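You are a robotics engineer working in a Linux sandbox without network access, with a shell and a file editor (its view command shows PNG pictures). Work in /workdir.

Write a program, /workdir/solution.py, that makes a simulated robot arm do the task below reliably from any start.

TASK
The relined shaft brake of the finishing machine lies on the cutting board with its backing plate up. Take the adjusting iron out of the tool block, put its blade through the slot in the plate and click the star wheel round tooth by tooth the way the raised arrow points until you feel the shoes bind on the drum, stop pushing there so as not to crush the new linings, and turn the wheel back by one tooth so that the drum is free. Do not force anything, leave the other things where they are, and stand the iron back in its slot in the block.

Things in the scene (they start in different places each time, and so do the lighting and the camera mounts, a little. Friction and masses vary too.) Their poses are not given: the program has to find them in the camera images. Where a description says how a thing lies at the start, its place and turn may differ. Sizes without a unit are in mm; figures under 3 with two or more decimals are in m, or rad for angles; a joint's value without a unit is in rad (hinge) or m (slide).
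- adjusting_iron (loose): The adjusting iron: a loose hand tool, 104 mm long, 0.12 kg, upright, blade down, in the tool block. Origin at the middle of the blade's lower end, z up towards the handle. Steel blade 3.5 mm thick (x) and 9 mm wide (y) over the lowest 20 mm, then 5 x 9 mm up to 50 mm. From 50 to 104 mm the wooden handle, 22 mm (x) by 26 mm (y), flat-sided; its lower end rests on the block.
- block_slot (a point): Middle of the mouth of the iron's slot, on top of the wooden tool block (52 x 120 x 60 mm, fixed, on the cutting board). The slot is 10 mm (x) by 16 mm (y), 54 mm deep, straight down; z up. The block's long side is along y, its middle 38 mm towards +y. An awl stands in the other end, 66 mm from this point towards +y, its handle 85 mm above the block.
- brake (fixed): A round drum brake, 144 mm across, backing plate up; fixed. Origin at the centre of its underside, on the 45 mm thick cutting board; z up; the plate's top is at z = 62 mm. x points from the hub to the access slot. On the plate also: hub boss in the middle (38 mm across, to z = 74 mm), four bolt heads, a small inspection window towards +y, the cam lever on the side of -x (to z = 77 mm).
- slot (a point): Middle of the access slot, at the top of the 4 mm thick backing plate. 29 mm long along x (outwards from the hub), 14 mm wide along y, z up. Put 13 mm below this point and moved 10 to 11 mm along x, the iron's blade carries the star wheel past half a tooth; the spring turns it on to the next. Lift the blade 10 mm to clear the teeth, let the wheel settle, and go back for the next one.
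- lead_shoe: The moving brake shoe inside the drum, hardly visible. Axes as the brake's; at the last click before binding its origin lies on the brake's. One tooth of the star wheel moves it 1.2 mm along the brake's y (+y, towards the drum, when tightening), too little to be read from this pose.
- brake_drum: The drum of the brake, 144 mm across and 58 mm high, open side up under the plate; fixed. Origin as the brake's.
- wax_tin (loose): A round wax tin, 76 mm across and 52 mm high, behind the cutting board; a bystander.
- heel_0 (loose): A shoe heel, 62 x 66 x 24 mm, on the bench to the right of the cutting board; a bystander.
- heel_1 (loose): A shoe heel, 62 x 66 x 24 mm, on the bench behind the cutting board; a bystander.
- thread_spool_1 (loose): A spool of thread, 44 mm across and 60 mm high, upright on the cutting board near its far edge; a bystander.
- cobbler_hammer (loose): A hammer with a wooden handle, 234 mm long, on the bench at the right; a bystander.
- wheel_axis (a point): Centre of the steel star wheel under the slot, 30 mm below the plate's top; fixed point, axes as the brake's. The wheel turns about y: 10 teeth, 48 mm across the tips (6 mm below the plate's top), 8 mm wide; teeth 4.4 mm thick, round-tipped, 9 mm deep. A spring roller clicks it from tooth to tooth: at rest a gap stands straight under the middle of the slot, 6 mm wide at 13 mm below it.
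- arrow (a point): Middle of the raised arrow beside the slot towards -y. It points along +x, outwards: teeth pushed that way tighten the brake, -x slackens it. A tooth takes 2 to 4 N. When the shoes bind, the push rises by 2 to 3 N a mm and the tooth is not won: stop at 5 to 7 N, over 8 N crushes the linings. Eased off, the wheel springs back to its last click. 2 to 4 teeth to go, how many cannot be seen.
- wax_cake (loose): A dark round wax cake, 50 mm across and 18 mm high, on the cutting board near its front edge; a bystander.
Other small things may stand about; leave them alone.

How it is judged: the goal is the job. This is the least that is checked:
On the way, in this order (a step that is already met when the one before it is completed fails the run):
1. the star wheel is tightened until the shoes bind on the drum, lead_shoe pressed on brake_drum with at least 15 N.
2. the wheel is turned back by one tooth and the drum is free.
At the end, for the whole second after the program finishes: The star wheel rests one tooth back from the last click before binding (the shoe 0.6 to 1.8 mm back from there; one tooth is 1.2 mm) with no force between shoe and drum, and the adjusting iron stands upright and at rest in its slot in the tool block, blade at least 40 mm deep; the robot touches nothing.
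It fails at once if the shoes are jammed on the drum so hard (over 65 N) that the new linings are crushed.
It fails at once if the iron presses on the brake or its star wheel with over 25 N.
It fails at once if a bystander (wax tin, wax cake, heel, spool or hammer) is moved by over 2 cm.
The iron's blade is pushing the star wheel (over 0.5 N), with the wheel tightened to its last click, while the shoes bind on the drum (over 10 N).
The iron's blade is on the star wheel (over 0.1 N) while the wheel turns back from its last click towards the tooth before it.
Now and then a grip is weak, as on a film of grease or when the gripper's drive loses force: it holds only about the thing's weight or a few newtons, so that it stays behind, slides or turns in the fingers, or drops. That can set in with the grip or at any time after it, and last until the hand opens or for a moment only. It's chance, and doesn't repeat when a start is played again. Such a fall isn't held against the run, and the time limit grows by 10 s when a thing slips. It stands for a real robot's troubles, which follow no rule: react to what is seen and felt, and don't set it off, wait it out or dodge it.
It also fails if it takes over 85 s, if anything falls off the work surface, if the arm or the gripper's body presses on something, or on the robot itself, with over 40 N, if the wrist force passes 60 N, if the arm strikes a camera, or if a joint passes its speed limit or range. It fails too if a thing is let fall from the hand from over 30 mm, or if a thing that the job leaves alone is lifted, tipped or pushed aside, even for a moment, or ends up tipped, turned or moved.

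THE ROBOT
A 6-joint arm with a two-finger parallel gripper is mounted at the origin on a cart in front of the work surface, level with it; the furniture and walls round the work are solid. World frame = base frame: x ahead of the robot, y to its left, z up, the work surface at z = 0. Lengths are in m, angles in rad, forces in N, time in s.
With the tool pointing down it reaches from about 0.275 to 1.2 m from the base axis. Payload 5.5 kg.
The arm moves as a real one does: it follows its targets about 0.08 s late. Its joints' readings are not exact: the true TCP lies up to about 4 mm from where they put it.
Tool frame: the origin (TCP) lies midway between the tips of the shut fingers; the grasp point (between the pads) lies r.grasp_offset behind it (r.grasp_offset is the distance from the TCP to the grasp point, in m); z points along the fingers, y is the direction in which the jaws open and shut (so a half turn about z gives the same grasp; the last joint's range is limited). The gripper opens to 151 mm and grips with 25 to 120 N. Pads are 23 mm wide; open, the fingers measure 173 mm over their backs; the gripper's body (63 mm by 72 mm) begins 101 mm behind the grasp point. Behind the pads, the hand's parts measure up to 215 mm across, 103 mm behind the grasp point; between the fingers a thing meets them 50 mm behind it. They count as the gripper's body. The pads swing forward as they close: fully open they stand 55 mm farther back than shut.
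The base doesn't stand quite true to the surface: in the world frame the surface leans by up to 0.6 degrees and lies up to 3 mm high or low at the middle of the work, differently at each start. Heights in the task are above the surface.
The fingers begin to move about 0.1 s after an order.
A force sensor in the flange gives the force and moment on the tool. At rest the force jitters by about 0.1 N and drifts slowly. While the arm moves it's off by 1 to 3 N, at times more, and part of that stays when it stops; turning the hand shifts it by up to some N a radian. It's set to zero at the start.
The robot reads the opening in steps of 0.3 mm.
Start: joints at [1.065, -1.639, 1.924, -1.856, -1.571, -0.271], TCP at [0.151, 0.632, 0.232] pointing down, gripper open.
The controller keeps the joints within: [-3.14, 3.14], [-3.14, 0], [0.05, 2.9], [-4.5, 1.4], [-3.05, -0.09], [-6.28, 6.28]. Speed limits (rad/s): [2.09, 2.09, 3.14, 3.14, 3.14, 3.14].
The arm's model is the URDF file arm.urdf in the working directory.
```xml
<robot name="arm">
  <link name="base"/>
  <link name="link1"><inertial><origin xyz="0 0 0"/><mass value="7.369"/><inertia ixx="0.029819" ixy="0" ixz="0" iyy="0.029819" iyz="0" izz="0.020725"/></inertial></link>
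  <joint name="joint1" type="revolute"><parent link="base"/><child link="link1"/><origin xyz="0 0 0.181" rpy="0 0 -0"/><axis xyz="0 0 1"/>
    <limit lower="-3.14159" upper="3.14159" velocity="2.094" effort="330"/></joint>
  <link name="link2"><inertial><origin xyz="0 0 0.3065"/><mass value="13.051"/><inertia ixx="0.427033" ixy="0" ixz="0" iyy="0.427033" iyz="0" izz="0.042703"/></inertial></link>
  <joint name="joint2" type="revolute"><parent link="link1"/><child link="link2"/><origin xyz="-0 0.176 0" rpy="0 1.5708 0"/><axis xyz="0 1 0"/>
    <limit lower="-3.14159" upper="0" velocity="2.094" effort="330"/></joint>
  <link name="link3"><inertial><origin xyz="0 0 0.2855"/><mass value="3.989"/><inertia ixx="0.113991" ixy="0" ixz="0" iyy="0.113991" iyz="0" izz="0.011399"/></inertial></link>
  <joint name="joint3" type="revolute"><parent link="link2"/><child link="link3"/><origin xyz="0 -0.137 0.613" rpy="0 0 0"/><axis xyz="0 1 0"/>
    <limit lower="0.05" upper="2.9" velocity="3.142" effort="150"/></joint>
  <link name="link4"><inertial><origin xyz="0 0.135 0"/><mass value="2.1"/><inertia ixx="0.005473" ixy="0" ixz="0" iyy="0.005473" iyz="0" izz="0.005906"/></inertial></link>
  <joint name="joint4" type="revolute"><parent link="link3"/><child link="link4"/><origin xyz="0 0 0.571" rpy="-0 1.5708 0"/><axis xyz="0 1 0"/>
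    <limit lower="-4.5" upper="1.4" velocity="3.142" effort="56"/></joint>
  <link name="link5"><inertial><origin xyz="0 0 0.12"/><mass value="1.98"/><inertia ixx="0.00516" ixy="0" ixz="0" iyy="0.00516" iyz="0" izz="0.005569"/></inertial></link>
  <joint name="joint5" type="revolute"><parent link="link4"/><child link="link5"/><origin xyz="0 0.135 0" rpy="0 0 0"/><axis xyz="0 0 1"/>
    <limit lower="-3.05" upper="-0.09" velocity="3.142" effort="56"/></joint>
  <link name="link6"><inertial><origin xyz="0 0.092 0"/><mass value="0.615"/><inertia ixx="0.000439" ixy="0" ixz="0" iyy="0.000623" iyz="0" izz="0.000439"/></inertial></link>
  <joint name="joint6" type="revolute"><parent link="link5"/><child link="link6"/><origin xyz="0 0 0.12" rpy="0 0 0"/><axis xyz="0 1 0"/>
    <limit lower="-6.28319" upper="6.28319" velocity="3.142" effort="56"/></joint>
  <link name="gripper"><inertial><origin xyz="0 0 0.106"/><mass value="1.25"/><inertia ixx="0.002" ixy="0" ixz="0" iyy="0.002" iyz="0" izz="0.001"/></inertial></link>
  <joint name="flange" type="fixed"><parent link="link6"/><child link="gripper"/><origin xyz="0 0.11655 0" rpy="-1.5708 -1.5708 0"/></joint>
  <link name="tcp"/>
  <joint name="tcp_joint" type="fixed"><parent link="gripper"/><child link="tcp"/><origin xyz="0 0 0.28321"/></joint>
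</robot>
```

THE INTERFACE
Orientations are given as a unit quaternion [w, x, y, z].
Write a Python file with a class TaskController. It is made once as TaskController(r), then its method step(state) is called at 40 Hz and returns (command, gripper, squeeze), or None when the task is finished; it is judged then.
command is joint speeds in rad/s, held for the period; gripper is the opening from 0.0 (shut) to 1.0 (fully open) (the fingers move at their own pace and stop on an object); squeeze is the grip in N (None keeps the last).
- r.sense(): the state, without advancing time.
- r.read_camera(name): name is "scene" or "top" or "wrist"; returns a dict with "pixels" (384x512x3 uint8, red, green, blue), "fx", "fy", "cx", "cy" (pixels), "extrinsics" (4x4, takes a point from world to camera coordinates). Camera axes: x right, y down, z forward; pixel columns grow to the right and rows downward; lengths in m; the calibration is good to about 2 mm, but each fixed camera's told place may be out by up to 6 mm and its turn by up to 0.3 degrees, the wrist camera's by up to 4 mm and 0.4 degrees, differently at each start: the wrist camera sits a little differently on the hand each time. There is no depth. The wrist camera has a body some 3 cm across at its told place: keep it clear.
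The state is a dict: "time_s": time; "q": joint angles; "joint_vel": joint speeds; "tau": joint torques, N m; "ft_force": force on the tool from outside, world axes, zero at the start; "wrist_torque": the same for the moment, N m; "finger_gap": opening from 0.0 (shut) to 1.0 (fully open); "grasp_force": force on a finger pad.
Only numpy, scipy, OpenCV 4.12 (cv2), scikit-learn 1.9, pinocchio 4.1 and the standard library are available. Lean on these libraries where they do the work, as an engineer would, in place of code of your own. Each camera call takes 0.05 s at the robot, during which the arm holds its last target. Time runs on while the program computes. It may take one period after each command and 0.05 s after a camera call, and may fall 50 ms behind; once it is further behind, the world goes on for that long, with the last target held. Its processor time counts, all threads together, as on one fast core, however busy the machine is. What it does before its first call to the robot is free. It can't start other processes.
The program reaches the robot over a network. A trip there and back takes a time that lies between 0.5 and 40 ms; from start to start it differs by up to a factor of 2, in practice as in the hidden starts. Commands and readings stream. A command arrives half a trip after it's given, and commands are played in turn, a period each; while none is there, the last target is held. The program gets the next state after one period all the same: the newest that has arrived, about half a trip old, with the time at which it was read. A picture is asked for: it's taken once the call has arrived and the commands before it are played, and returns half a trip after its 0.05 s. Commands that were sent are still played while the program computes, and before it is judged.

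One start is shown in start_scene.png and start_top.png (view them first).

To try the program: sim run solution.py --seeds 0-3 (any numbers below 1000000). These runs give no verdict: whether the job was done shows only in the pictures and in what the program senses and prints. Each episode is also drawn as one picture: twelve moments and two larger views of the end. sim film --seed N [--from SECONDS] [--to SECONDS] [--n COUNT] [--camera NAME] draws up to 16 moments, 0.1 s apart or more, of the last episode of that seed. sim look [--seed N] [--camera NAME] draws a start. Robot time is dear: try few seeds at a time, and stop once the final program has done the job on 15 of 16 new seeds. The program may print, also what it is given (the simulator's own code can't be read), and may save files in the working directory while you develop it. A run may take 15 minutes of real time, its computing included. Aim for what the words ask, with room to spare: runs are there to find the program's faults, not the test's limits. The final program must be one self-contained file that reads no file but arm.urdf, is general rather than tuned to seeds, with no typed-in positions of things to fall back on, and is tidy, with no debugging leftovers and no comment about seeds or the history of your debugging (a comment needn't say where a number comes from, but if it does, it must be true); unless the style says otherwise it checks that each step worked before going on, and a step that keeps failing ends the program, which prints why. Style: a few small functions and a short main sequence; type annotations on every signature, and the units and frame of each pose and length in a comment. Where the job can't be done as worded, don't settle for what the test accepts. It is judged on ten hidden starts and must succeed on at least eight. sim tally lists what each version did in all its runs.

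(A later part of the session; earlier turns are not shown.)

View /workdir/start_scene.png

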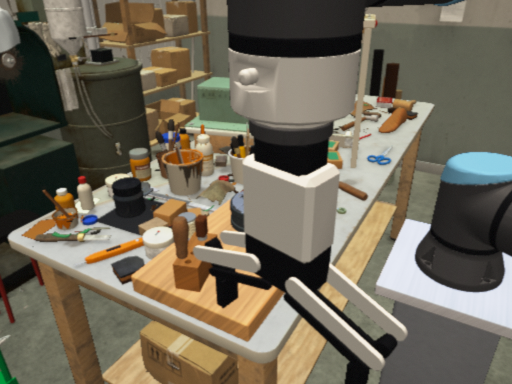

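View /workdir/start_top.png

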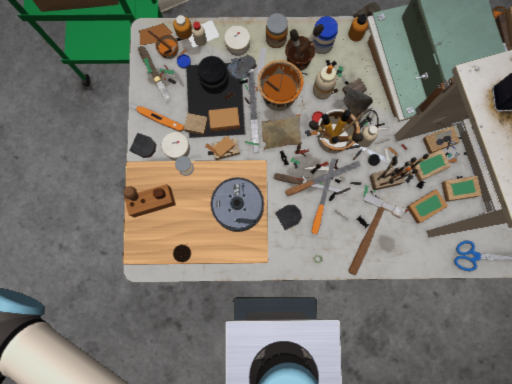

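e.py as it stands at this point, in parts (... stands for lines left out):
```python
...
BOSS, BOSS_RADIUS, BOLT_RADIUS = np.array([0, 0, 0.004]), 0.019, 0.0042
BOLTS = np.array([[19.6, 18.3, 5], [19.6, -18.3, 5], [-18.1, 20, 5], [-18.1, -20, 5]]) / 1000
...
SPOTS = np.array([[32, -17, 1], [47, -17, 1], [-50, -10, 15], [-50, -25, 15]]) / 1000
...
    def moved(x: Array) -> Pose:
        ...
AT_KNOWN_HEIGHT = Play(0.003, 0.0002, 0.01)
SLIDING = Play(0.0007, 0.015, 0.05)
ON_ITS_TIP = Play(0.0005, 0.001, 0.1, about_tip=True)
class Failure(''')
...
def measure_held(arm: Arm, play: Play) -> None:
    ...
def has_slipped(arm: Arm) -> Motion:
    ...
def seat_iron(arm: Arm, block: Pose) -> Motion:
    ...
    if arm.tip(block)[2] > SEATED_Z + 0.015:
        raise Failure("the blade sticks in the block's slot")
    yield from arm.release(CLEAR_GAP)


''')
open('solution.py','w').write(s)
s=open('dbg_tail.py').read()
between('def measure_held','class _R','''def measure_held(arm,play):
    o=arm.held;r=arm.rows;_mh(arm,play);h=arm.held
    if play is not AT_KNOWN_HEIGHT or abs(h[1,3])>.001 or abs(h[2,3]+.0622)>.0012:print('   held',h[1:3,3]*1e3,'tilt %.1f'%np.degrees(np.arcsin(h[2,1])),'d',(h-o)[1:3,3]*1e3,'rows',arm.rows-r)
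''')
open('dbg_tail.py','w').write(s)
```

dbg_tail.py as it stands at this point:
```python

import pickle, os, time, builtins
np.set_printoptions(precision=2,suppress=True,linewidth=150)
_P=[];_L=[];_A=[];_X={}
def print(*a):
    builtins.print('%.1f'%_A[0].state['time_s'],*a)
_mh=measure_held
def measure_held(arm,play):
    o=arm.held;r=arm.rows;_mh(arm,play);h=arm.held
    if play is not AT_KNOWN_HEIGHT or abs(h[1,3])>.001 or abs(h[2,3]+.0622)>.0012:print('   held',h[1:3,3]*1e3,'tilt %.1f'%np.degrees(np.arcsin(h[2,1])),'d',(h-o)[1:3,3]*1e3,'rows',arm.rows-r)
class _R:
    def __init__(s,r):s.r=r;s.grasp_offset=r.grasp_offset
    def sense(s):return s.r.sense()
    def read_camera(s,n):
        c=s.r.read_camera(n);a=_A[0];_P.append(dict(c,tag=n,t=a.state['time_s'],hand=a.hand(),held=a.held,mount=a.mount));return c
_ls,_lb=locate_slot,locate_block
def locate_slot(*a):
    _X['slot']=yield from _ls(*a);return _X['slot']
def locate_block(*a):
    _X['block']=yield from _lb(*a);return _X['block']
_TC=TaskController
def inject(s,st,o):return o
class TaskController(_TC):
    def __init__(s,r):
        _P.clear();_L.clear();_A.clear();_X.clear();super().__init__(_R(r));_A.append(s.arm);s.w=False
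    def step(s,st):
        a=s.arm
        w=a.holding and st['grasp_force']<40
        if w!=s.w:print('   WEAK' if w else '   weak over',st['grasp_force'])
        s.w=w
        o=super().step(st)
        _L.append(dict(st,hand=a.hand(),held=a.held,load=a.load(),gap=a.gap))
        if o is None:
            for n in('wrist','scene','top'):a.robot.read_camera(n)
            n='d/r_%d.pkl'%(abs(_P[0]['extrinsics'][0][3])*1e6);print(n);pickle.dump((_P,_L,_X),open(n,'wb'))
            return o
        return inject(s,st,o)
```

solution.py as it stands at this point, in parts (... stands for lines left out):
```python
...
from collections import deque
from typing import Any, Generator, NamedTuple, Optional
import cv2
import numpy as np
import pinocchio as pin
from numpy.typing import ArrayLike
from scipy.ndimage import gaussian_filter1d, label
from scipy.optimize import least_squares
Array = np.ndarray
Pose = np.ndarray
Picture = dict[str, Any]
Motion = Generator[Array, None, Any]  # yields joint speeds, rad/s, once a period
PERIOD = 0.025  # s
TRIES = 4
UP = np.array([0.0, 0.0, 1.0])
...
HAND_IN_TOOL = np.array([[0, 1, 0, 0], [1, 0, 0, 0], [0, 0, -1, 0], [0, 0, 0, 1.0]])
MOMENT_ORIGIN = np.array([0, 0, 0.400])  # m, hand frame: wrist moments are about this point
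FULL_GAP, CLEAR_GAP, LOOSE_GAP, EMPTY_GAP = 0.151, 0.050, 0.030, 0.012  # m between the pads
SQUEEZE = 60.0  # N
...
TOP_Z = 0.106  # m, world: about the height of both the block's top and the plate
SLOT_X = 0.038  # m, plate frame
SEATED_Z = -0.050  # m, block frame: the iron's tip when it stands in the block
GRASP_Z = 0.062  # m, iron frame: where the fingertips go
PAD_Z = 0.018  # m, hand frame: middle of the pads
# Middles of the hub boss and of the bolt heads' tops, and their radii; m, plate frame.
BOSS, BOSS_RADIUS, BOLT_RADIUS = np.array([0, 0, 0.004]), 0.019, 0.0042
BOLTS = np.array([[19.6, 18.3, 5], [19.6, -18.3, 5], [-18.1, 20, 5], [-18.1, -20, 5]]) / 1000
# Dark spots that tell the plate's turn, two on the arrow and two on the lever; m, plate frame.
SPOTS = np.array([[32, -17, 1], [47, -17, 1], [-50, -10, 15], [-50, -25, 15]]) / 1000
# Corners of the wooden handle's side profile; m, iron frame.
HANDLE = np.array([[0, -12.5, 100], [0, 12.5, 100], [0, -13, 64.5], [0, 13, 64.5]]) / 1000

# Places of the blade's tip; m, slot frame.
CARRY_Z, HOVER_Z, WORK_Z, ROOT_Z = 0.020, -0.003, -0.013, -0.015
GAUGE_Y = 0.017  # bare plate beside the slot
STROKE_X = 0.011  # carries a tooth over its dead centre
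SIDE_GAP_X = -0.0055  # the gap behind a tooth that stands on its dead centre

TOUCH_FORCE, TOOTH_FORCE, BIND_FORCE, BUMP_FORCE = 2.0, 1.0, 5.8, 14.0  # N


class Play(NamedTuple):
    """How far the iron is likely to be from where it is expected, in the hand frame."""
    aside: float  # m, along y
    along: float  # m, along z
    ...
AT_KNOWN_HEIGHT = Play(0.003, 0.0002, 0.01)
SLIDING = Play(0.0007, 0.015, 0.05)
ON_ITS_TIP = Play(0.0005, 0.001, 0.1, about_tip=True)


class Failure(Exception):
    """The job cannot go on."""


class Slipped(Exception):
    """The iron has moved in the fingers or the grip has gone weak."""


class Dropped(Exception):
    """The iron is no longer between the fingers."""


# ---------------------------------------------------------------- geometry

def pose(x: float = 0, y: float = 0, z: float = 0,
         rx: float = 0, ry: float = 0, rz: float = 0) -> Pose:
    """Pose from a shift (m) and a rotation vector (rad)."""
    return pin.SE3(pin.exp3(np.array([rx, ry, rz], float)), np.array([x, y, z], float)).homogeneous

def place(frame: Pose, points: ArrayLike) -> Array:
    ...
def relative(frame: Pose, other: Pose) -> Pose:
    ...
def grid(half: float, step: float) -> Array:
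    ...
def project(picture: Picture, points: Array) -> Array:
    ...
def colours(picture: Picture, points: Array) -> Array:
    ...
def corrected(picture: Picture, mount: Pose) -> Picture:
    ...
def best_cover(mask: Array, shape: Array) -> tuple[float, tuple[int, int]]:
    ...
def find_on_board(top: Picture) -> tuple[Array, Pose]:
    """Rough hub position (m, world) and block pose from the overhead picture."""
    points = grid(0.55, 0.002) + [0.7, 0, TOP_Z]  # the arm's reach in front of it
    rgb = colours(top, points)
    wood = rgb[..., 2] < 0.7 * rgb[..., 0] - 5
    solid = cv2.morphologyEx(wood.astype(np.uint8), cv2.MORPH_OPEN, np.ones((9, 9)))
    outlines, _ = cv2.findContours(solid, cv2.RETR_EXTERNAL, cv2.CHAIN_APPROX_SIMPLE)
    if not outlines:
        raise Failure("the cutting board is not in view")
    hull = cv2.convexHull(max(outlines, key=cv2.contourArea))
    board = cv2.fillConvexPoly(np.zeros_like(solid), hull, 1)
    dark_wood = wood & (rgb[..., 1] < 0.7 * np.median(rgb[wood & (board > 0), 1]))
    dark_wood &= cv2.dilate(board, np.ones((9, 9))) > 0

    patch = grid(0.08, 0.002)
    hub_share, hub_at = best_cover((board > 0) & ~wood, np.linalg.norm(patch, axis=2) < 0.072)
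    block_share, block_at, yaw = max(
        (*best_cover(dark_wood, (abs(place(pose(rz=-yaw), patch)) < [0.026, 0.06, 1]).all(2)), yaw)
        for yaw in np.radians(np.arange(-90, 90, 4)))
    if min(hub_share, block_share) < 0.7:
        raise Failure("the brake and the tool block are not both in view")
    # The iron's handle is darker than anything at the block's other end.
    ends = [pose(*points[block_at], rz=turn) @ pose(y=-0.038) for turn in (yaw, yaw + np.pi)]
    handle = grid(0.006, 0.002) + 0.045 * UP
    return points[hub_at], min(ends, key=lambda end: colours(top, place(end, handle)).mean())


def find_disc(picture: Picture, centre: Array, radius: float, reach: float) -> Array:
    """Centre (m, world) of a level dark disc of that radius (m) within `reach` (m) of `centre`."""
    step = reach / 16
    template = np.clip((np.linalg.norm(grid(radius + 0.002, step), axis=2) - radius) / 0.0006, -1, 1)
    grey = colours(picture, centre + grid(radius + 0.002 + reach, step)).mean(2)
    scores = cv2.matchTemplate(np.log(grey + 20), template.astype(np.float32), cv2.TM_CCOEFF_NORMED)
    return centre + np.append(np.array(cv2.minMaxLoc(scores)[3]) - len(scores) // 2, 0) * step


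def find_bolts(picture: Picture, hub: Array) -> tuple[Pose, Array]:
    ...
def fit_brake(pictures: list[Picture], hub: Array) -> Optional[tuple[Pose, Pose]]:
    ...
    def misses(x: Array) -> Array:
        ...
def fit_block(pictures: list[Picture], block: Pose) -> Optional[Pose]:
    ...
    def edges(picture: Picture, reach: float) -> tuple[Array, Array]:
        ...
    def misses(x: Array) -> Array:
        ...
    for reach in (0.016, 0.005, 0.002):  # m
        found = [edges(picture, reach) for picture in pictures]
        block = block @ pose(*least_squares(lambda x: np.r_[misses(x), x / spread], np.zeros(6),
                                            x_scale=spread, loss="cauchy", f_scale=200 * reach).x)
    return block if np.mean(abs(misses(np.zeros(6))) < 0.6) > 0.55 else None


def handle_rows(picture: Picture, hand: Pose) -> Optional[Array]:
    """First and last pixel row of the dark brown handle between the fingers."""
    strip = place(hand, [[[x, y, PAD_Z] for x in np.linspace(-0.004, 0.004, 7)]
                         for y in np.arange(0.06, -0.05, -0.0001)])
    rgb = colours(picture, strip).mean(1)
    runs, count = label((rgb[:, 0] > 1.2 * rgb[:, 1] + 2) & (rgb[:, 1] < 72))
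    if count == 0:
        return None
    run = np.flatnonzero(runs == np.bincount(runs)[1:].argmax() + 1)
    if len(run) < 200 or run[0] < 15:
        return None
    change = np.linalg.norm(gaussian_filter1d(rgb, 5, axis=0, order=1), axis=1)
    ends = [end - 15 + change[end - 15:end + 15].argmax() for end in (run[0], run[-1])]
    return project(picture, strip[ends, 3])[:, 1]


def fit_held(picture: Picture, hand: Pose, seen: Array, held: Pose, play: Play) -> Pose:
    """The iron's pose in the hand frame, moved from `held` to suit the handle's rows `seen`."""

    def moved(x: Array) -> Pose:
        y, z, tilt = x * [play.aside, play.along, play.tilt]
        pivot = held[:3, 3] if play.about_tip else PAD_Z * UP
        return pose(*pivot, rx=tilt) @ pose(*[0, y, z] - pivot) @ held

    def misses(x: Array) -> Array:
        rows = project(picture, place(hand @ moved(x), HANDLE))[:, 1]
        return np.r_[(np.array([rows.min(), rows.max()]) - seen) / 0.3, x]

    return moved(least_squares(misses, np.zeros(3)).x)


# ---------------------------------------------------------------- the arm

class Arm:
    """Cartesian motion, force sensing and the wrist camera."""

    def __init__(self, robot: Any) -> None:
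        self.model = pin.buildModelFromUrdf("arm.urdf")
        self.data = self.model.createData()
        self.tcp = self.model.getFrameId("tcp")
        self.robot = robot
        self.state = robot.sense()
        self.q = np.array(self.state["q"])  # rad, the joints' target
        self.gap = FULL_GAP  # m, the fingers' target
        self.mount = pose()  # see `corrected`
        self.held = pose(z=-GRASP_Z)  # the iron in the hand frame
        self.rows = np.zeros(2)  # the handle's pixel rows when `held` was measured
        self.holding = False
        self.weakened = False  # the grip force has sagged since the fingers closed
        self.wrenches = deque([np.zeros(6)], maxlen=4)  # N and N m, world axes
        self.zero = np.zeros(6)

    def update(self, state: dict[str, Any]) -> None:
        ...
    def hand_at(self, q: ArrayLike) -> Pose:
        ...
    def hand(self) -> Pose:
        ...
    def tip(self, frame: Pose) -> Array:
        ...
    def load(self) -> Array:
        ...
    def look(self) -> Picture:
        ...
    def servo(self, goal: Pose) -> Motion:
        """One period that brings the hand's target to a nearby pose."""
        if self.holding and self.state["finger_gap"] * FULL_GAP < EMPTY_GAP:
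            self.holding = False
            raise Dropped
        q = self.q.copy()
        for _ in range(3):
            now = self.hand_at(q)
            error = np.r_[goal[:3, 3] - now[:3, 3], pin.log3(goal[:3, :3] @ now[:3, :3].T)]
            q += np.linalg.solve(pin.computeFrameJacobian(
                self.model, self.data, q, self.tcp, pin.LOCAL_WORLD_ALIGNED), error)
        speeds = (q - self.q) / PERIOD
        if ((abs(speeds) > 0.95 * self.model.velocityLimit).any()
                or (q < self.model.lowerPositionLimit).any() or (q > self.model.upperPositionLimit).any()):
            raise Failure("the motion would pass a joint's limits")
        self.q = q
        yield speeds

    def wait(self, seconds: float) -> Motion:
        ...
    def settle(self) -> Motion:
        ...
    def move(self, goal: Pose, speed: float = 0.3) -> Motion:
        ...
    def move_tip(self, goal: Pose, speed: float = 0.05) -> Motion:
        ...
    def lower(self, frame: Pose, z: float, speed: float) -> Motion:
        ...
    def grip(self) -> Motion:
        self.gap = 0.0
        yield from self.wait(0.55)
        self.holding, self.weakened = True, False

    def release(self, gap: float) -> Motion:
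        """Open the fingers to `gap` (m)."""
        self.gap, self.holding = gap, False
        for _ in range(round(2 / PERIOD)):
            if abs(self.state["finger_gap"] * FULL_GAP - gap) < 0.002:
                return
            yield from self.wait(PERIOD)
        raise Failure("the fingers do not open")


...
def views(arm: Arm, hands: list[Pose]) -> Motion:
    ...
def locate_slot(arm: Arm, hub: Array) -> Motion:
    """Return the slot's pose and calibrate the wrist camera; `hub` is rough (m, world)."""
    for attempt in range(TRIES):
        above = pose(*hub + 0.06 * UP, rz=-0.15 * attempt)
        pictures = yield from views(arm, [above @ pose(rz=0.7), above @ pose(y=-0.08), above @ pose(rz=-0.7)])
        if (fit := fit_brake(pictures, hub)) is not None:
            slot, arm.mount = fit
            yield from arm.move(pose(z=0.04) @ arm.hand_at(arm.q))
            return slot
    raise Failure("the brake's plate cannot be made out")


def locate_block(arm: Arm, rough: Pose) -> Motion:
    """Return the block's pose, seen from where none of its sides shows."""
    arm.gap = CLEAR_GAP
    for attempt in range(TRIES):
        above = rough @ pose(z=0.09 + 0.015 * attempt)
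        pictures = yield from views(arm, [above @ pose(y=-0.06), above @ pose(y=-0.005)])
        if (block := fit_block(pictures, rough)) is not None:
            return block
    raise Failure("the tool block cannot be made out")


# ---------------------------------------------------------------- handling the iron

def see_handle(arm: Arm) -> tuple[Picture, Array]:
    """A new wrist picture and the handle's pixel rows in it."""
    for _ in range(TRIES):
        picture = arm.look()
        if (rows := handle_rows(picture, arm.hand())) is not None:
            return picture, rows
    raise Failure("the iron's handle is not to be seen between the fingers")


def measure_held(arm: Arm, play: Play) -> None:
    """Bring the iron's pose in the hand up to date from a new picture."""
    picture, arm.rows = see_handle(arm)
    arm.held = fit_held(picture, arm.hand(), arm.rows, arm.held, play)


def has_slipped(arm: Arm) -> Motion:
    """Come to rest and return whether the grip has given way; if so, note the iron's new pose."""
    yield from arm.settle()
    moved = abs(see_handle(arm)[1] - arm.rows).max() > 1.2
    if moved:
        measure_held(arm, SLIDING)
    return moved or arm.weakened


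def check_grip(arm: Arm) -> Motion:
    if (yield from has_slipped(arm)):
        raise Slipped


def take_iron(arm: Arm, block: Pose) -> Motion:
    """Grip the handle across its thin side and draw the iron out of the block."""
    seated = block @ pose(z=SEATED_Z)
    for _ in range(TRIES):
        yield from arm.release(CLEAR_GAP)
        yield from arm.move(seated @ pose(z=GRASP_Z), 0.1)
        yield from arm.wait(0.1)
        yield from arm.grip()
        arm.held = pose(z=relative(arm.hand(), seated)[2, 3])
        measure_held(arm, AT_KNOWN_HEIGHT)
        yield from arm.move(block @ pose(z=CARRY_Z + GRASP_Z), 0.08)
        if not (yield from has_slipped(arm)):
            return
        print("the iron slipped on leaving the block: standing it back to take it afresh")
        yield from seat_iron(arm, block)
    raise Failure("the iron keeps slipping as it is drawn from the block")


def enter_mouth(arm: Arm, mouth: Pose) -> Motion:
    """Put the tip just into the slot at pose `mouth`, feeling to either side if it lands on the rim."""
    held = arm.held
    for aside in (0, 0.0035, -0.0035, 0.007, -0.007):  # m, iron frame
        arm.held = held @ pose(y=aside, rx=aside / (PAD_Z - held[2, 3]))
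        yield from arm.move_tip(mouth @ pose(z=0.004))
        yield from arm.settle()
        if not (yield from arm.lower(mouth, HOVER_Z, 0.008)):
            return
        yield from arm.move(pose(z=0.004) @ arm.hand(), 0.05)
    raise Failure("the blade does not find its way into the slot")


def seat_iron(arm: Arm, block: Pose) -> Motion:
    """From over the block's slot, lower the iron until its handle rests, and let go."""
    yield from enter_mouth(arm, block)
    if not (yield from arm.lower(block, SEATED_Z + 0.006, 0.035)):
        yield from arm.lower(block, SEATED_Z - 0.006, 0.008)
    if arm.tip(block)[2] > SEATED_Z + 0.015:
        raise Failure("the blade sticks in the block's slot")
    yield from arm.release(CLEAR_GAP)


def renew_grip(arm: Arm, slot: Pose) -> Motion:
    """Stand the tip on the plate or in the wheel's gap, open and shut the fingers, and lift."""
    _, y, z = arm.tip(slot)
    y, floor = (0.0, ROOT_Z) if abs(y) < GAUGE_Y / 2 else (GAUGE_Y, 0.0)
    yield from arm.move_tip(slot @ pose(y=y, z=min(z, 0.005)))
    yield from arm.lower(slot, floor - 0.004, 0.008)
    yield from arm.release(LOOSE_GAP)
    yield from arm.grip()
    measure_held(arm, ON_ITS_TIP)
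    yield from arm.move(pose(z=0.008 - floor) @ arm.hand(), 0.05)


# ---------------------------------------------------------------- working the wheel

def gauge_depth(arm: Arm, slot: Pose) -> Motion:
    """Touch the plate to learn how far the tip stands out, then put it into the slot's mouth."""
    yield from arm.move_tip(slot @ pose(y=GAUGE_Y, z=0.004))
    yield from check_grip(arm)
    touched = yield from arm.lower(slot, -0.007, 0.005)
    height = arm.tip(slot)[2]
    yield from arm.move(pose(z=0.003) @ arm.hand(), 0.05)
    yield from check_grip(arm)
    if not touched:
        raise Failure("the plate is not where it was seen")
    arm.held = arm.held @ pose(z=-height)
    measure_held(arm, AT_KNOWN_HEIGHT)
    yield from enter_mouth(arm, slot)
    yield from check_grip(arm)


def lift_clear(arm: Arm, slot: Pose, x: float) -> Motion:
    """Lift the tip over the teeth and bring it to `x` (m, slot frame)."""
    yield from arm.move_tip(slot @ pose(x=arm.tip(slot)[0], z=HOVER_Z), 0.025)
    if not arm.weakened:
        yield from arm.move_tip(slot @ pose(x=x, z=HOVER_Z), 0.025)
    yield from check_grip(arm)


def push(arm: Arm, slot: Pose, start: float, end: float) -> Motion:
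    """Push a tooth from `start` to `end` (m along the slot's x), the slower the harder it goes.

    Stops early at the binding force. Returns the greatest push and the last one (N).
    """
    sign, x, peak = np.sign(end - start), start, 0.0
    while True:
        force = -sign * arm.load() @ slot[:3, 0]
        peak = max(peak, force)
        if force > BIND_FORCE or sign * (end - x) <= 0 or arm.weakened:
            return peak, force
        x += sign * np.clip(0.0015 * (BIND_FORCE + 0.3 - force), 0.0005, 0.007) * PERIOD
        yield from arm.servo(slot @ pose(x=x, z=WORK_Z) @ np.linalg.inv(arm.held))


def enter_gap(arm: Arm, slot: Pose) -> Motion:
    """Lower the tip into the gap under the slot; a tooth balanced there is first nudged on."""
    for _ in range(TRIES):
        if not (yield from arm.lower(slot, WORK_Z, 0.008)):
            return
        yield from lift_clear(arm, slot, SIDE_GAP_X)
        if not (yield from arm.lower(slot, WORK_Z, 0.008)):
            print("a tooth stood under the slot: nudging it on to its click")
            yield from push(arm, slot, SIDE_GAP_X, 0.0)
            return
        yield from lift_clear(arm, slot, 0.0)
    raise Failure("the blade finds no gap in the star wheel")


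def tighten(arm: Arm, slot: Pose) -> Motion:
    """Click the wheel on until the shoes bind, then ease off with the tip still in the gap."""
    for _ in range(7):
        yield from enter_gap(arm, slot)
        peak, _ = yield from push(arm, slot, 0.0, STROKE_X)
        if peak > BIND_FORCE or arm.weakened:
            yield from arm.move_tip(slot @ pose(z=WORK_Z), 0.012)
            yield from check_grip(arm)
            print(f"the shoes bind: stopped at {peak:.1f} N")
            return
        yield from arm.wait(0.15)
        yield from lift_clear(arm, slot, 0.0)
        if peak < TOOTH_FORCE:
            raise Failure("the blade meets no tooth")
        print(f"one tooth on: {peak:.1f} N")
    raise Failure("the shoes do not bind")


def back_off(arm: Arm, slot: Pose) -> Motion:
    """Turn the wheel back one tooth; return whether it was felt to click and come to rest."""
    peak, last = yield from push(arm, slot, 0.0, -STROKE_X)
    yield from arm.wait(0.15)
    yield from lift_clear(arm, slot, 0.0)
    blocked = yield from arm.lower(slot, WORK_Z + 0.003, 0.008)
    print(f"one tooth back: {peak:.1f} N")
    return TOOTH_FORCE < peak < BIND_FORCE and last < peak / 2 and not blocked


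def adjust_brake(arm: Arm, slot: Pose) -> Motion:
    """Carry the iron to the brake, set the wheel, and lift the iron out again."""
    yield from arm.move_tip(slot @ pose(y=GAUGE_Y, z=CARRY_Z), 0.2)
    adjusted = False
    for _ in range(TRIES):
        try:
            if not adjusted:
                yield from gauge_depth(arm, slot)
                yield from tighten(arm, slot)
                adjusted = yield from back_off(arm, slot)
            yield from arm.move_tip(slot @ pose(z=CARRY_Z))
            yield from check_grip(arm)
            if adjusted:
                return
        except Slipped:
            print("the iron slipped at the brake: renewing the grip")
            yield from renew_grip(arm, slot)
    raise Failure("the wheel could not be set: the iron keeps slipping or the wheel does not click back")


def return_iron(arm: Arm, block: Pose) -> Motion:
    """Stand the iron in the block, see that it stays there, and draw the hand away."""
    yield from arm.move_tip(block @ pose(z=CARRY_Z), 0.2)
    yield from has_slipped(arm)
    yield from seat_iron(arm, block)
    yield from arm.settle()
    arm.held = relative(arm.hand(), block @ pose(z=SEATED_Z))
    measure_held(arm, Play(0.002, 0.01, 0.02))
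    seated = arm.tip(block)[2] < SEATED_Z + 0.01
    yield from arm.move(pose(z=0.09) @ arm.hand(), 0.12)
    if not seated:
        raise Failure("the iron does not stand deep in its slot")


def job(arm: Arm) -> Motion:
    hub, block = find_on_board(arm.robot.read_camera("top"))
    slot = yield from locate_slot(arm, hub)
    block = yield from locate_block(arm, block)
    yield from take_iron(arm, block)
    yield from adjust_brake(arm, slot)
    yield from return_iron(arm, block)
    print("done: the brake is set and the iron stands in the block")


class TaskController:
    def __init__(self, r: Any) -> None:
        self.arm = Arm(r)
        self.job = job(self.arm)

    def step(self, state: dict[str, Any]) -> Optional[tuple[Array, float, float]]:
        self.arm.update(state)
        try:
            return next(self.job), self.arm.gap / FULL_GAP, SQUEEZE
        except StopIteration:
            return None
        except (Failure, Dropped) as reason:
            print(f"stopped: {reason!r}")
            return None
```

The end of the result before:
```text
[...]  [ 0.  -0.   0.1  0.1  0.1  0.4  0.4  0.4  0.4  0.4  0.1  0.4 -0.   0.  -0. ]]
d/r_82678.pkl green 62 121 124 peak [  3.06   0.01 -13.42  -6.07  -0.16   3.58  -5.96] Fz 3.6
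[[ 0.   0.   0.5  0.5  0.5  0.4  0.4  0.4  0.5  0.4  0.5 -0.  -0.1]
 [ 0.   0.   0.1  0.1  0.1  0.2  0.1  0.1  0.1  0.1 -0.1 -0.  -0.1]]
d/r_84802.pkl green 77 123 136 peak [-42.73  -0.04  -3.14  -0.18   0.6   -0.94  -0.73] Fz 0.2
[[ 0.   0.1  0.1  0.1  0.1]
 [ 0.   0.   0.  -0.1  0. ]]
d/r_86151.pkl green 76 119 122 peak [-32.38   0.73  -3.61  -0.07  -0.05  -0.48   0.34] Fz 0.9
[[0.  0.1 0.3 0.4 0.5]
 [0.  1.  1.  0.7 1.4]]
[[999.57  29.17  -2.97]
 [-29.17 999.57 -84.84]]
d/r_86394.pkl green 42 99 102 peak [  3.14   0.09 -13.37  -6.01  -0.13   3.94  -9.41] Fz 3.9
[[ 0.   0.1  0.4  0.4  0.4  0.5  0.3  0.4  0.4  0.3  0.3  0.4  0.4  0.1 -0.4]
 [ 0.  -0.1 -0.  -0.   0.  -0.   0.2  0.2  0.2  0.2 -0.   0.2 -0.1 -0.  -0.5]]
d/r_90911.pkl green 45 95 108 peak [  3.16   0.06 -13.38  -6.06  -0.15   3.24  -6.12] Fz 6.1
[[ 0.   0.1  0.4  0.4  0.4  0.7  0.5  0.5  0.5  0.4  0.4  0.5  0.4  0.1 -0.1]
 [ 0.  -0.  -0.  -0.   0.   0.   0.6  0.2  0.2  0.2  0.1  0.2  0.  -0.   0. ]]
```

```bash
cd /workdir; cat > t9.py <<'E'
from solution import *
import pickle,glob
np.set_printoptions(precision=2,suppress=True,linewidth=200)
def rows2(picture,hand,dark):
    strip = place(hand, [[[x, y, PAD_Z] for x in np.linspace(-0.004, 0.004, 7)] for y in np.arange(0.06, -0.05, -0.0001)])
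    rgb = colours(picture, strip).mean(1)
    runs, count = label((rgb[:, 0] > 1.2 * rgb[:, 1]+2) & (rgb[:, 1] < dark))
    run = np.flatnonzero(runs == np.bincount(runs)[1:].argmax() + 1)
    d=gaussian_filter1d(rgb, 5, axis=0, order=1);change = np.linalg.norm(d, axis=1)
    a,b=[end - 12 + change[end - 12:end + 12].argmax() for end in (run[0], run[-1])]
    d=gaussian_filter1d(rgb[a+15:b-15,0],10,order=1)
    return project(picture, strip[[a,a+15+d.argmax(),b], 3])[:, 1]
for f in sorted(glob.glob('d/r_*')):
    P,L,X=pickle.load(open(f,'rb'));b=X['block']
    g=lambda T,z:np.mean([np.median(colours(corrected(c,c['mount']),place(T,grid(.007,.001)+z*UP))[...,1]) for c in P[4:6]])
    w=g(b@pose(x=-.015,y=.03),0)
    R=np.array([rows2(corrected(c,c['mount']),c['hand'],.78*w) for c in P[6:-3]])
    c=corrected(P[6],P[6]['mount']);print(f,R[0]-project(c,place(b@pose(z=-.05),HANDLE[[3,1,0]]))[:,1]);print((R-R[0]).T.round(1))
E
python3 t9.py
```

```text
d/r_54958.pkl [-0.42  0.71 -0.13]
[[ 0.   0.1  0.1  0.1  0.1  0.1  0.1  0.1  0.1  0.   0.1  0.1  0.1  0. ]
 [ 0.  -0.1 -0.  -0.1  0.  -0.1 -0.1  0.   0.  -0.1 -0.  -0.3  0.  -0.4]
 [ 0.  -0.1  0.1  0.1  0.1  0.4  0.4  0.4  0.4  0.1  0.4 -0.  -0.1 -0.1]]
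d/r_68810.pkl [-0.35  1.29  0.08]
[[ 0.   0.3  0.1  0.3  0.4  0.4  0.4  0.4  0.4  0.4  0.3  0.4  0.3  0.3 -0.1]
 [ 0.  -0.3  0.  -0.1  0.  -0.4 -0.1 -0.3 -0.3 -0.1 -0.3  0.  -0.3  0.  -0.1]
 [ 0.  -0.1  0.   0.   0.   0.2  0.2  0.2  0.2  0.2  0.1  0.2 -0.  -0.1  0. ]]
d/r_76352.pkl [-0.08  1.39  0.52]
[[ 0.   0.1  0.3  1.2  1.6  1.5  1.5  1.5  1.6  1.6  1.7  1.3  1.6  1.5  1.5  1.4  2. ]
 [ 0.   0.  -0.1  1.1  1.4  1.4  1.4  1.3  1.3  1.1  1.3  1.3  1.1  1.5  1.3  1.4  3.8]
 [ 0.   2.1  2.1  1.   2.1  1.4  1.4  1.3  1.7  1.5  1.5  1.5  1.5  1.3  3.4  3.4  3.3]]
d/r_79770.pkl [-1.01  0.17 -1.34]
[[  0.  -15.6   0.3   0.3   0.1   0.7  -3.3  -3.5  -3.5  -3.5  -3.6  -3.6  -3.7  -3.3  -3.6  -3.5 -11.2  -3.7]
 [  0.   -0.1  -0.3  -0.1  -0.3  -0.3  -7.4  -7.1  -7.   -7.2  -7.1  -7.   -7.2  -7.1  -7.2  -7.2  -7.1  -7.9]
 [  0.   -0.2   0.1   0.1   0.1   0.1  -5.7  -5.8  -5.7  -5.8  -5.8  -5.8  -5.8  -5.8  -5.8  -5.4  -5.8  -6.5]]
d/r_81740.pkl [-0.23  1.35  0.36]
[[ 0.   0.3  0.3  0.3  0.4  0.4  0.4  0.4  0.4  0.4  0.3  0.4  0.4  0.3 -0.1]
 [ 0.  -0.  -0.1 -0.1  0.  -0.1 -0.1 -0.3 -0.1  0.1 -0.1 -0.1  0.1  0.  -0. ]
 [ 0.  -0.   0.1  0.1  0.1  0.5  0.5  0.5  0.5  0.5  0.1  0.5 -0.   0.  -0. ]]
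d/r_82678.pkl [-0.22  0.84 -0.1 ]
[[ 0.   0.3  0.3  0.1  0.3  0.   0.   0.   0.3  0.   0.1  0.3  0. ]
 [ 0.   0.1  0.   0.   0.   0.   0.1  0.1  0.3  0.1  0.1  0.1  0. ]
 [ 0.   0.   0.1  0.2  0.1  0.4  0.2  0.2  0.1  0.4 -0.  -0.  -0.1]]
d/r_84802.pkl [-0.84 -0.13 -1.13]
[[ 0.   0.3  0.3  0.3  0.3]
 [ 0.  -0.3 -0.1 -0.1 -0.1]
 [ 0.   0.   0.  -0.1 -0.1]]
d/r_86151.pkl [-0.45  0.4  -0.88]
[[ 0.   0.1  0.3  0.4  0.7]
 [ 0.   0.1 -0.   0.6  1. ]
 [ 0.   1.4  1.1  0.7  1.2]]
d/r_86394.pkl [-0.07  0.77 -0.3 ]
[[ 0.   0.1  0.1  0.1  0.1  0.4  0.1  0.3  0.3  0.3  0.1  0.3  0.3  0.3 -0.3]
 [ 0.   0.1 -0.   0.1 -0.1  0.1  0.3 -0.1 -0.  -0.4 -0.  -0.1 -0.1  0.1 -0.6]
 [ 0.  -0.1 -0.  -0.   0.  -0.   0.1  0.1  0.1  0.1 -0.   0.1 -0.1 -0.1 -0.4]]
d/r_90911.pkl [ 0.    1.33 -0.  ]
[[ 0.  -0.  -0.  -0.  -0.   0.4  0.3  0.3  0.3  0.1 -0.   0.3  0.   0.1  0. ]
 [ 0.  -0.  -0.  -0.  -0.4 -0.1 -0.4 -0.4 -0.3 -0.6 -0.5 -0.1 -0.3 -0.4 -0.4]
 [ 0.  -0.   0.1  0.1  0.1  0.   0.8  0.4  0.4  0.4  0.1  0.4  0.1 -0.   0. ]]
```

```bash
cd /workdir; cat > e.py <<'E'
exec(open('ed1.py').read())
between("# Corners of the wooden","# Places of",'''# Corners of the wooden handle's side profile, from the camera's side over the top; m, iron frame.
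HANDLE = np.array([[0, 13.2, 64.5], [0, 12, 100.5], [0, -12.5, 100], [0, -13.2, 64.5]]) / 1000
IRON_LENGTH = 0.104  # m
OVER_AWL_Z = 0.11  # m, block frame: fingertips at this height clear the awl

''')
rep('2.0, 1.0, 5.8, 14.0','2.0, 1.0, 5.4, 14.0')
between('class Slipped','# ---------------------------------------------------------------- geometry','''class Slipped(Exception):
    """The grip has gone weak, or the iron has moved in the fingers or left them."""


''')
between('def handle_rows','def fit_held','''def green_at(pictures: list[Picture], spot: Pose) -> float:
    """Median green value of a small level patch at the pose `spot`."""
    return np.median([colours(picture, place(spot, grid(0.006, 0.001)))[..., 1] for picture in pictures])


def handle_rows(picture: Picture, hand: Pose, green_limit: float) -> Optional[Array]:
    """Pixel rows of the edges of the dark brown handle at the pads of a hand at pose `hand`.

    They are the lower end of its side, the edge between its side and its top, and the top's far end.
    """
    strip = place(hand, [[[x, y, PAD_Z] for x in np.linspace(-0.004, 0.004, 7)]
                         for y in np.arange(0.06, -0.05, -0.0001)])
    rgb = colours(picture, strip).mean(1)
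    for _ in range(2):
        runs, count = label((rgb[:, 0] > 1.2 * rgb[:, 1] + 2) & (rgb[:, 1] < green_limit))
        run = max((np.flatnonzero(runs == n + 1) for n in range(count)), key=len, default=[])
        if len(run) < 180 or run[0] < 12:
            return None
        green_limit = min(green_limit, 1.25 * np.percentile(rgb[run, 1], 70))
    change = np.linalg.norm(gaussian_filter1d(rgb, 5, axis=0, order=1), axis=1)
    first, last = (end - 12 + change[end - 12:end + 12].argmax() for end in run[[0, -1]])
    ridge = first + 15 + gaussian_filter1d(rgb[first + 15:last - 15, 0], 10, order=1).argmax()
    return project(picture, strip[[first, ridge, last], 3])[:, 1]


def expected_rows(picture: Picture, iron: Pose) -> Array:
    """What `handle_rows` should find for an iron at that pose."""
    rows = project(picture, place(iron, HANDLE))[:, 1]
    return np.array([rows.min(), rows[1], rows.max()])


''')
between('        rows = project(picture, place(hand @ moved','# ---------------------------------------------------------------- the arm','''        return np.r_[(expected_rows(picture, hand @ moved(x)) - seen) / [0.3, 0.3, 0.5], x]

    return moved(least_squares(misses, np.zeros(3), loss="soft_l1").x)


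''')
rep('''        self.weakened = False  # the grip force has sagged since the fingers closed
''','''        self.weakened = False  # the grip force has sagged since the fingers closed
        self.wary = False  # a sagging grip force stops the motion in hand
''')
rep('''        self.rows = np.zeros(2)  #''','''        self.green_limit = 0.0  # green value between the handle's and the block's in wrist pictures
        self.rows = np.zeros(3)  #''')
rep('''            self.holding = False
            raise Dropped
''','''            self.holding = self.wary = False
            raise Slipped("it has left the fingers")
        if self.wary and self.weakened:
            self.wary = False
            raise Slipped("the grip went weak")
''')
rep('''        yield from self.wait(0.55)
        self.holding, self.weakened = True, False
''','''        yield from self.wait(0.55)
        self.holding, self.wary, self.weakened = True, True, False
''')
rep('self.gap, self.holding = gap, False','self.gap, self.holding, self.wary = gap, False, False')
rep('pose(z=0.04) @ arm.hand_at(arm.q)','pose(z=0.05) @ arm.hand_at(arm.q)')
between('def locate_block','class TaskController','''def locate_block(arm: Arm, rough: Pose) -> Motion:
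    """Return the block's pose, seen from where its sides do not show; `rough` may be end for end."""
    arm.gap = CLEAR_GAP
    for attempt in range(TRIES):
        above = rough @ pose(z=OVER_AWL_Z + 0.01 * attempt)
        pictures = yield from views(arm, [above @ pose(y=-0.06), above])
        if (block := fit_block(pictures, rough)) is None:
            continue
        ends = [block, block @ pose(y=0.076, rz=np.pi)]
        near, far = (green_at(pictures, end @ pose(z=SEATED_Z + IRON_LENGTH)) for end in ends)
        arm.green_limit = (near + green_at(pictures, block @ pose(x=-0.015, y=0.03))) / 2
        if far < near:
            rough = ends[1]
        elif stands_in_block(arm, block):
            return block
    raise Failure("the tool block with the iron in it cannot be made out")


def stands_in_block(arm: Arm, block: Pose) -> bool:
    """Whether the wrist camera sees the handle where it is when the iron is seated."""
    picture, seated = arm.look(), block @ pose(z=SEATED_Z)
    rows = handle_rows(picture, seated @ pose(z=GRASP_Z), arm.green_limit)
    return rows is not None and np.median(abs(rows - expected_rows(picture, seated))) < 7


# ---------------------------------------------------------------- handling the iron

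def see_handle(arm: Arm) -> Motion:
    """Return a new wrist picture and the held handle's pixel rows in it."""
    for _ in range(TRIES):
        picture = arm.look()
        if (rows := handle_rows(picture, arm.hand(), arm.green_limit)) is not None:
            return picture, rows
        yield from arm.wait(0.1)
    raise Failure("the iron's handle is not to be seen between the fingers")


def measure_held(arm: Arm, play: Play) -> Motion:
    """Bring the iron's pose in the hand up to date from a new picture."""
    picture, arm.rows = yield from see_handle(arm)
    arm.held = fit_held(picture, arm.hand(), arm.rows, arm.held, play)


def check_grip(arm: Arm) -> Motion:
    """Come to rest and make sure that the grip is firm and the iron has not moved in it."""
    arm.wary = True
    yield from arm.settle()
    _, rows = yield from see_handle(arm)
    if np.median(abs(rows - arm.rows)) > 1:
        arm.wary = False
        raise Slipped("it has moved in the fingers")


def take_iron(arm: Arm, block: Pose) -> Motion:
    """Grip the handle across its thin side and draw the iron out of the block."""
    seated = block @ pose(z=SEATED_Z)
    yield from arm.move(seated @ pose(z=GRASP_Z), 0.08)
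    yield from arm.wait(0.1)
    yield from arm.grip()
    arm.held = pose(z=relative(arm.hand(), seated)[2, 3])
    yield from measure_held(arm, AT_KNOWN_HEIGHT)
    yield from arm.move(block @ pose(z=CARRY_Z + GRASP_Z), 0.08)
    yield from check_grip(arm)


def carry(arm: Arm, spot: Pose) -> Motion:
    """Carry the iron to above the pose `spot`, with no stop where it would have nothing to land on."""
    arm.wary = False
    yield from arm.move_tip(spot @ pose(z=CARRY_Z), 0.22)
    yield from check_grip(arm)


def enter_mouth(arm: Arm, mouth: Pose) -> Motion:
    """Put the tip just into the slot at pose `mouth`, feeling to either side if it lands on the rim."""
    held = arm.held
    for aside in (0, 0.0035, -0.0035, 0.007, -0.007):  # m, iron frame
        arm.held = held @ pose(y=aside, rx=aside / (PAD_Z - held[2, 3]))
        yield from arm.move_tip(mouth @ pose(z=0.004))
        yield from arm.settle()
        touched = yield from arm.lower(mouth, HOVER_Z, 0.008)
        if touched:
            yield from arm.move(pose(z=0.004) @ arm.hand(), 0.05)
        yield from check_grip(arm)
        if not touched:
            return
    raise Failure("the blade does not find its way into the slot")


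def return_iron(arm: Arm, block: Pose) -> Motion:
    """Carry the iron to the block and lower it until its handle rests there."""
    yield from carry(arm, block)
    yield from enter_mouth(arm, block)
    if not (yield from arm.lower(block, SEATED_Z + 0.008, 0.03)):
        yield from arm.lower(block, SEATED_Z - 0.005, 0.008)
    if arm.tip(block)[2] > SEATED_Z + 0.012:
        yield from check_grip(arm)
        raise Failure("the blade sticks in the block's slot")


def let_go(arm: Arm, block: Pose) -> Motion:
    """Open the fingers, draw the hand up, and make sure that the iron stands in the block."""
    yield from arm.release(CLEAR_GAP)
    rise = OVER_AWL_Z - relative(block, arm.hand())[2, 3]
    yield from arm.move(pose(z=rise) @ arm.hand(), 0.12)
    yield from arm.move(block @ pose(z=OVER_AWL_Z))
    yield from arm.settle()
    if not stands_in_block(arm, block):
        raise Failure("the iron has fallen and does not stand in the block")


def set_down(arm: Arm, frame: Pose) -> Motion:
    """Lower the iron along z of `frame` until it is felt to stand, or seen to stay behind."""
    for _ in range(10):
        z = arm.tip(frame)[2]
        touched = yield from arm.lower(frame, z - 0.01, 0.012)
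        yield from arm.wait(0.1)
        yield from measure_held(arm, SLIDING)
        if touched or arm.tip(frame)[2] > z - 0.006:
            return
    raise Failure("there is nothing under the iron to stand it on")


def recover(arm: Arm, block: Pose, slot: Pose) -> Motion:
    """Bring an iron that has slipped in the fingers back into the block, renewing the grip first."""
    yield from arm.settle()
    yield from measure_held(arm, SLIDING)
    frame = min(block, slot, key=lambda frame: np.linalg.norm(arm.tip(frame)[:2]))
    x, y, z = arm.tip(frame)
    if z > 0.006 and np.hypot(x, y) < GAUGE_Y / 2:
        x, y = 0.0, 0.0 if frame is block else GAUGE_Y
    yield from arm.move_tip(frame @ pose(x, y, z))
    yield from arm.settle()
    if frame is slot and z < 0.002 and abs(y) < GAUGE_Y / 2:
        yield from push(arm, slot, -x)
    yield from set_down(arm, frame)
    if frame is block and arm.tip(block)[2] < SEATED_Z + 0.012:
        return
    yield from arm.release(LOOSE_GAP)
    yield from arm.grip()
    yield from measure_held(arm, ON_ITS_TIP)
    x, y, z = arm.tip(frame)
    yield from arm.move_tip(frame @ pose(x, y, z + 0.001))
    yield from arm.move_tip(frame @ pose(x, y, CARRY_Z))
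    yield from check_grip(arm)
    yield from return_iron(arm, block)


# ---------------------------------------------------------------- working the wheel

def gauge_depth(arm: Arm, slot: Pose) -> Motion:
    """Touch the plate beside the slot to learn the tip's exact height."""
    yield from arm.move_tip(slot @ pose(y=GAUGE_Y, z=0.004))
    yield from arm.settle()
    touched = yield from arm.lower(slot, -0.007, 0.005)
    height = arm.tip(slot)[2]
    yield from arm.move(pose(z=0.004) @ arm.hand(), 0.05)
    yield from check_grip(arm)
    if not touched:
        raise Failure("the plate is not where it was seen")
    arm.held = arm.held @ pose(z=-height)


def lift_clear(arm: Arm, slot: Pose, x: float) -> Motion:
    """Lift the tip over the teeth and bring it to `x` (m, slot frame)."""
    yield from arm.move_tip(slot @ pose(x=arm.tip(slot)[0], z=HOVER_Z), 0.025)
    yield from check_grip(arm)
    yield from arm.move_tip(slot @ pose(x=x, z=HOVER_Z), 0.03)
    yield from arm.settle()


def push(arm: Arm, slot: Pose, stroke: float) -> Motion:
    """Move the tip by `stroke` (m along the slot's x), the slower the harder it goes.

    Stops early at the binding force. Returns the greatest push and the last one (N).
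    """
    start, ahead = arm.hand_at(arm.q), np.sign(stroke) * slot[:3, 0]
    gone = peak = force = 0.0
    while gone < abs(stroke) and force <= BIND_FORCE:
        gone += np.clip(0.0016 * (BIND_FORCE + 0.3 - force), 0.0005, 0.007) * PERIOD
        yield from arm.servo(pose(*gone * ahead) @ start)
        force = -arm.load() @ ahead
        peak = max(peak, force)
    yield from arm.wait(0.2)
    return peak, -arm.load() @ ahead


def enter_gap(arm: Arm, slot: Pose) -> Motion:
    """Lower the tip into the gap under the slot; a tooth balanced there is first nudged on."""
    for _ in range(TRIES):
        yield from arm.lower(slot, WORK_Z, 0.008)
        if arm.tip(slot)[2] < IN_GAP_Z:
            yield from arm.move_tip(slot @ pose(z=WORK_Z))
            return
        yield from lift_clear(arm, slot, SIDE_GAP_X)
        if not (yield from arm.lower(slot, WORK_Z, 0.008)):
            print("a tooth stood under the slot: nudging it on to its click")
            yield from push(arm, slot, -SIDE_GAP_X)
            return
        yield from lift_clear(arm, slot, 0.0)
    raise Failure("the blade finds no gap in the star wheel")


def tighten(arm: Arm, slot: Pose) -> Motion:
    """Click the wheel on until the shoes bind, then ease off with the tip still in the gap."""
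    for _ in range(7):
        yield from enter_gap(arm, slot)
        peak, last = yield from push(arm, slot, STROKE_X)
        if peak > BIND_FORCE:
            yield from arm.move_tip(slot @ pose(z=WORK_Z), 0.012)
            yield from check_grip(arm)
            print(f"the shoes bind: stopped at {last:.1f} N")
            return
        yield from lift_clear(arm, slot, 0.0)
        if peak < TOOTH_FORCE:
            raise Failure("the blade meets no tooth")
        print(f"one tooth on: {peak:.1f} N")
    raise Failure("the shoes do not bind")


def back_off(arm: Arm, slot: Pose) -> Motion:
    """Turn the wheel back one tooth; return whether it was felt to click and come to rest."""
    peak, last = yield from push(arm, slot, -STROKE_X)
    yield from lift_clear(arm, slot, 0.0)
    blocked = yield from arm.lower(slot, IN_GAP_Z, 0.008)
    yield from check_grip(arm)
    clicked = TOOTH_FORCE < peak < BIND_FORCE and last < peak / 4 and not blocked
    print(f"one tooth back: {peak:.1f} N" if clicked else "no clean click back: starting over")
    return clicked


# ---------------------------------------------------------------- the job

def job(arm: Arm) -> Motion:
    """After a slip the iron is taken afresh and, unless the wheel is set, the binding is felt anew."""
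    hub, block = find_on_board(arm.robot.read_camera("top"))
    slot = yield from locate_slot(arm, hub)
    block = yield from locate_block(arm, block)
    adjusted = slipped = False
    for _ in range(2 * TRIES):
        try:
            if not slipped:
                yield from take_iron(arm, block)
                yield from carry(arm, slot @ pose(y=GAUGE_Y))
                yield from gauge_depth(arm, slot)
                yield from enter_mouth(arm, slot)
                yield from tighten(arm, slot)
                adjusted = yield from back_off(arm, slot)
                yield from arm.move_tip(slot @ pose(z=CARRY_Z))
                yield from check_grip(arm)
                yield from return_iron(arm, block)
            elif arm.holding:
                yield from recover(arm, block, slot)
            yield from let_go(arm, block)
            slipped = False
            if adjusted:
                print("done: the brake is set and the iron stands in the block")
                return
        except Slipped as how:
            print(f"the iron slipped: {how}")
            slipped = True
    raise Failure("the iron keeps slipping or the wheel does not click back")


''')
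rep('''        except (Failure, Dropped) as reason:
            print(f"stopped: {reason!r}")''','''        except Failure as reason:
            print(f"stopped: {reason}")''')
between('''        yield from arm.lower(slot, WORK_Z, 0.008)
        if arm.tip''','        yield from lift_clear(arm, slot, SIDE','''        if not (yield from arm.lower(slot, WORK_Z, 0.008)):
            return
        if (z := arm.tip(slot)[2]) < IN_GAP_Z:  # on the gap's floor: the tip is lower than gauged
            arm.held = arm.held @ pose(z=WORK_Z - z - 0.001)
            yield from lift_clear(arm, slot, 0.0)
            continue
''')
rep('CARRY_Z, HOVER_Z, WORK_Z, ROOT_Z = 0.020, -0.003, -0.013, -0.015','CARRY_Z, HOVER_Z, IN_GAP_Z, WORK_Z = 0.020, -0.0025, -0.010, -0.0127')
between("    # The iron's handle is darker",'def find_disc','''    return points[hub_at], pose(*points[block_at], rz=yaw) @ pose(y=-0.038)


''')
rep('and block pose from the overhead picture.','and block pose, maybe end for end, from the overhead picture.')
open('solution.py','w').write(s)
s=open('dbg_tail.py').read()
rep('_mh(arm,play);','yield from _mh(arm,play);')
rep('''        o=super().step(st)
''','''        o=super().step(st)
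        if np.linalg.norm(st['ft_force'])>15 and st['time_s']>_X.get('tf',0)+.5:_X['tf']=st['time_s'];print('   FORCE',st['ft_force'])
''')
open('dbg_tail.py','w').write(s)
E
python3 e.py; cat solution.py dbg_tail.py > dbg.py; sim run dbg.py --seeds 7-9 | grep -v drawn;sim run dbg.py --seeds 4 | grep -v drawn
```

```text
seed 7: ran (42.89 s, 0.57 s of it while the program computed)
  peaks (forces smoothed over 0.04 s; joint_speed as a share of its limit): {'wrist_N': 8.02, 'joint_speed': 0.7}
  printed:
    9.2    FORCE [-7.43 -2.97 16.96]
    20.7 one tooth on: 2.8 N
    25.5 one tooth on: 2.8 N
    28.4 the shoes bind: stopped at 5.7 N
    33.2 one tooth back: 2.9 N
    41.4 done: the brake is set and the iron stands in the block
    41.4 d/r_56881.pkl
seed 8: ran (42.48 s, 0.59 s of it while the program computed)
  peaks (forces smoothed over 0.04 s; joint_speed as a share of its limit): {'wrist_N': 8.16, 'joint_speed': 0.7}
  printed:
    9.0    FORCE [-5.83 -2.99 16.55]
    20.5 one tooth on: 2.8 N
    25.3 one tooth on: 2.8 N
    28.3 the shoes bind: stopped at 5.8 N
    33.0 one tooth back: 2.9 N
    41.0 done: the brake is set and the iron stands in the block
    41.0 d/r_76352.pkl
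seed 9: ran (67.28 s, 0.61 s of it while the program computed)
  peaks (forces smoothed over 0.04 s; joint_speed as a share of its limit): {'wrist_N': 7.14, 'joint_speed': 0.71}
  printed:
    9.0    FORCE [-6.04 -2.31 16.25]
    12.5    WEAK 33.094555735588074
    12.6 the iron slipped: the grip went weak
    12.9    held [ -0.36 -62.44] tilt -0.3 d [-0.3  -0.07] rows [0.13 0.13 0.48]
    13.9    held [ -0.48 -62.48] tilt -0.2 d [-0.12 -0.04] rows [0.27 0.39 0.24]
    13.9    weak over 20.447925925254822
    14.6    held [ -0.47 -62.64] tilt -0.3 d [ 0.01 -0.16] rows [-0.27 -0.39 -0.36]
    24.4    FORCE [-6.35 -3.05 17.04]
    35.8 one tooth on: 2.9 N
    40.6 one tooth on: 2.8 N
    45.3 one tooth on: 2.9 N
    50.0 one tooth on: 2.9 N
    53.0 the shoes bind: stopped at 5.7 N
    57.8 one tooth back: 2.9 N
    65.8 done: the brake is set and the iron stands in the block
    65.8 d/r_86151.pkl
3 run
seed 4: ran (47.58 s, 0.61 s of it while the program computed)
  peaks (forces smoothed over 0.04 s; joint_speed as a share of its limit): {'wrist_N': 7.12, 'joint_speed': 0.7}
  printed:
    9.2    FORCE [-6.72 -3.59 20.36]
    20.8 one tooth on: 2.8 N
    25.6 one tooth on: 2.8 N
    30.3 one tooth on: 2.8 N
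    33.2 the shoes bind: stopped at 5.8 N
    38.0 one tooth back: 2.9 N
    46.1 done: the brake is set and the iron stands in the block
    46.1 d/r_84802.pkl
1 run
```

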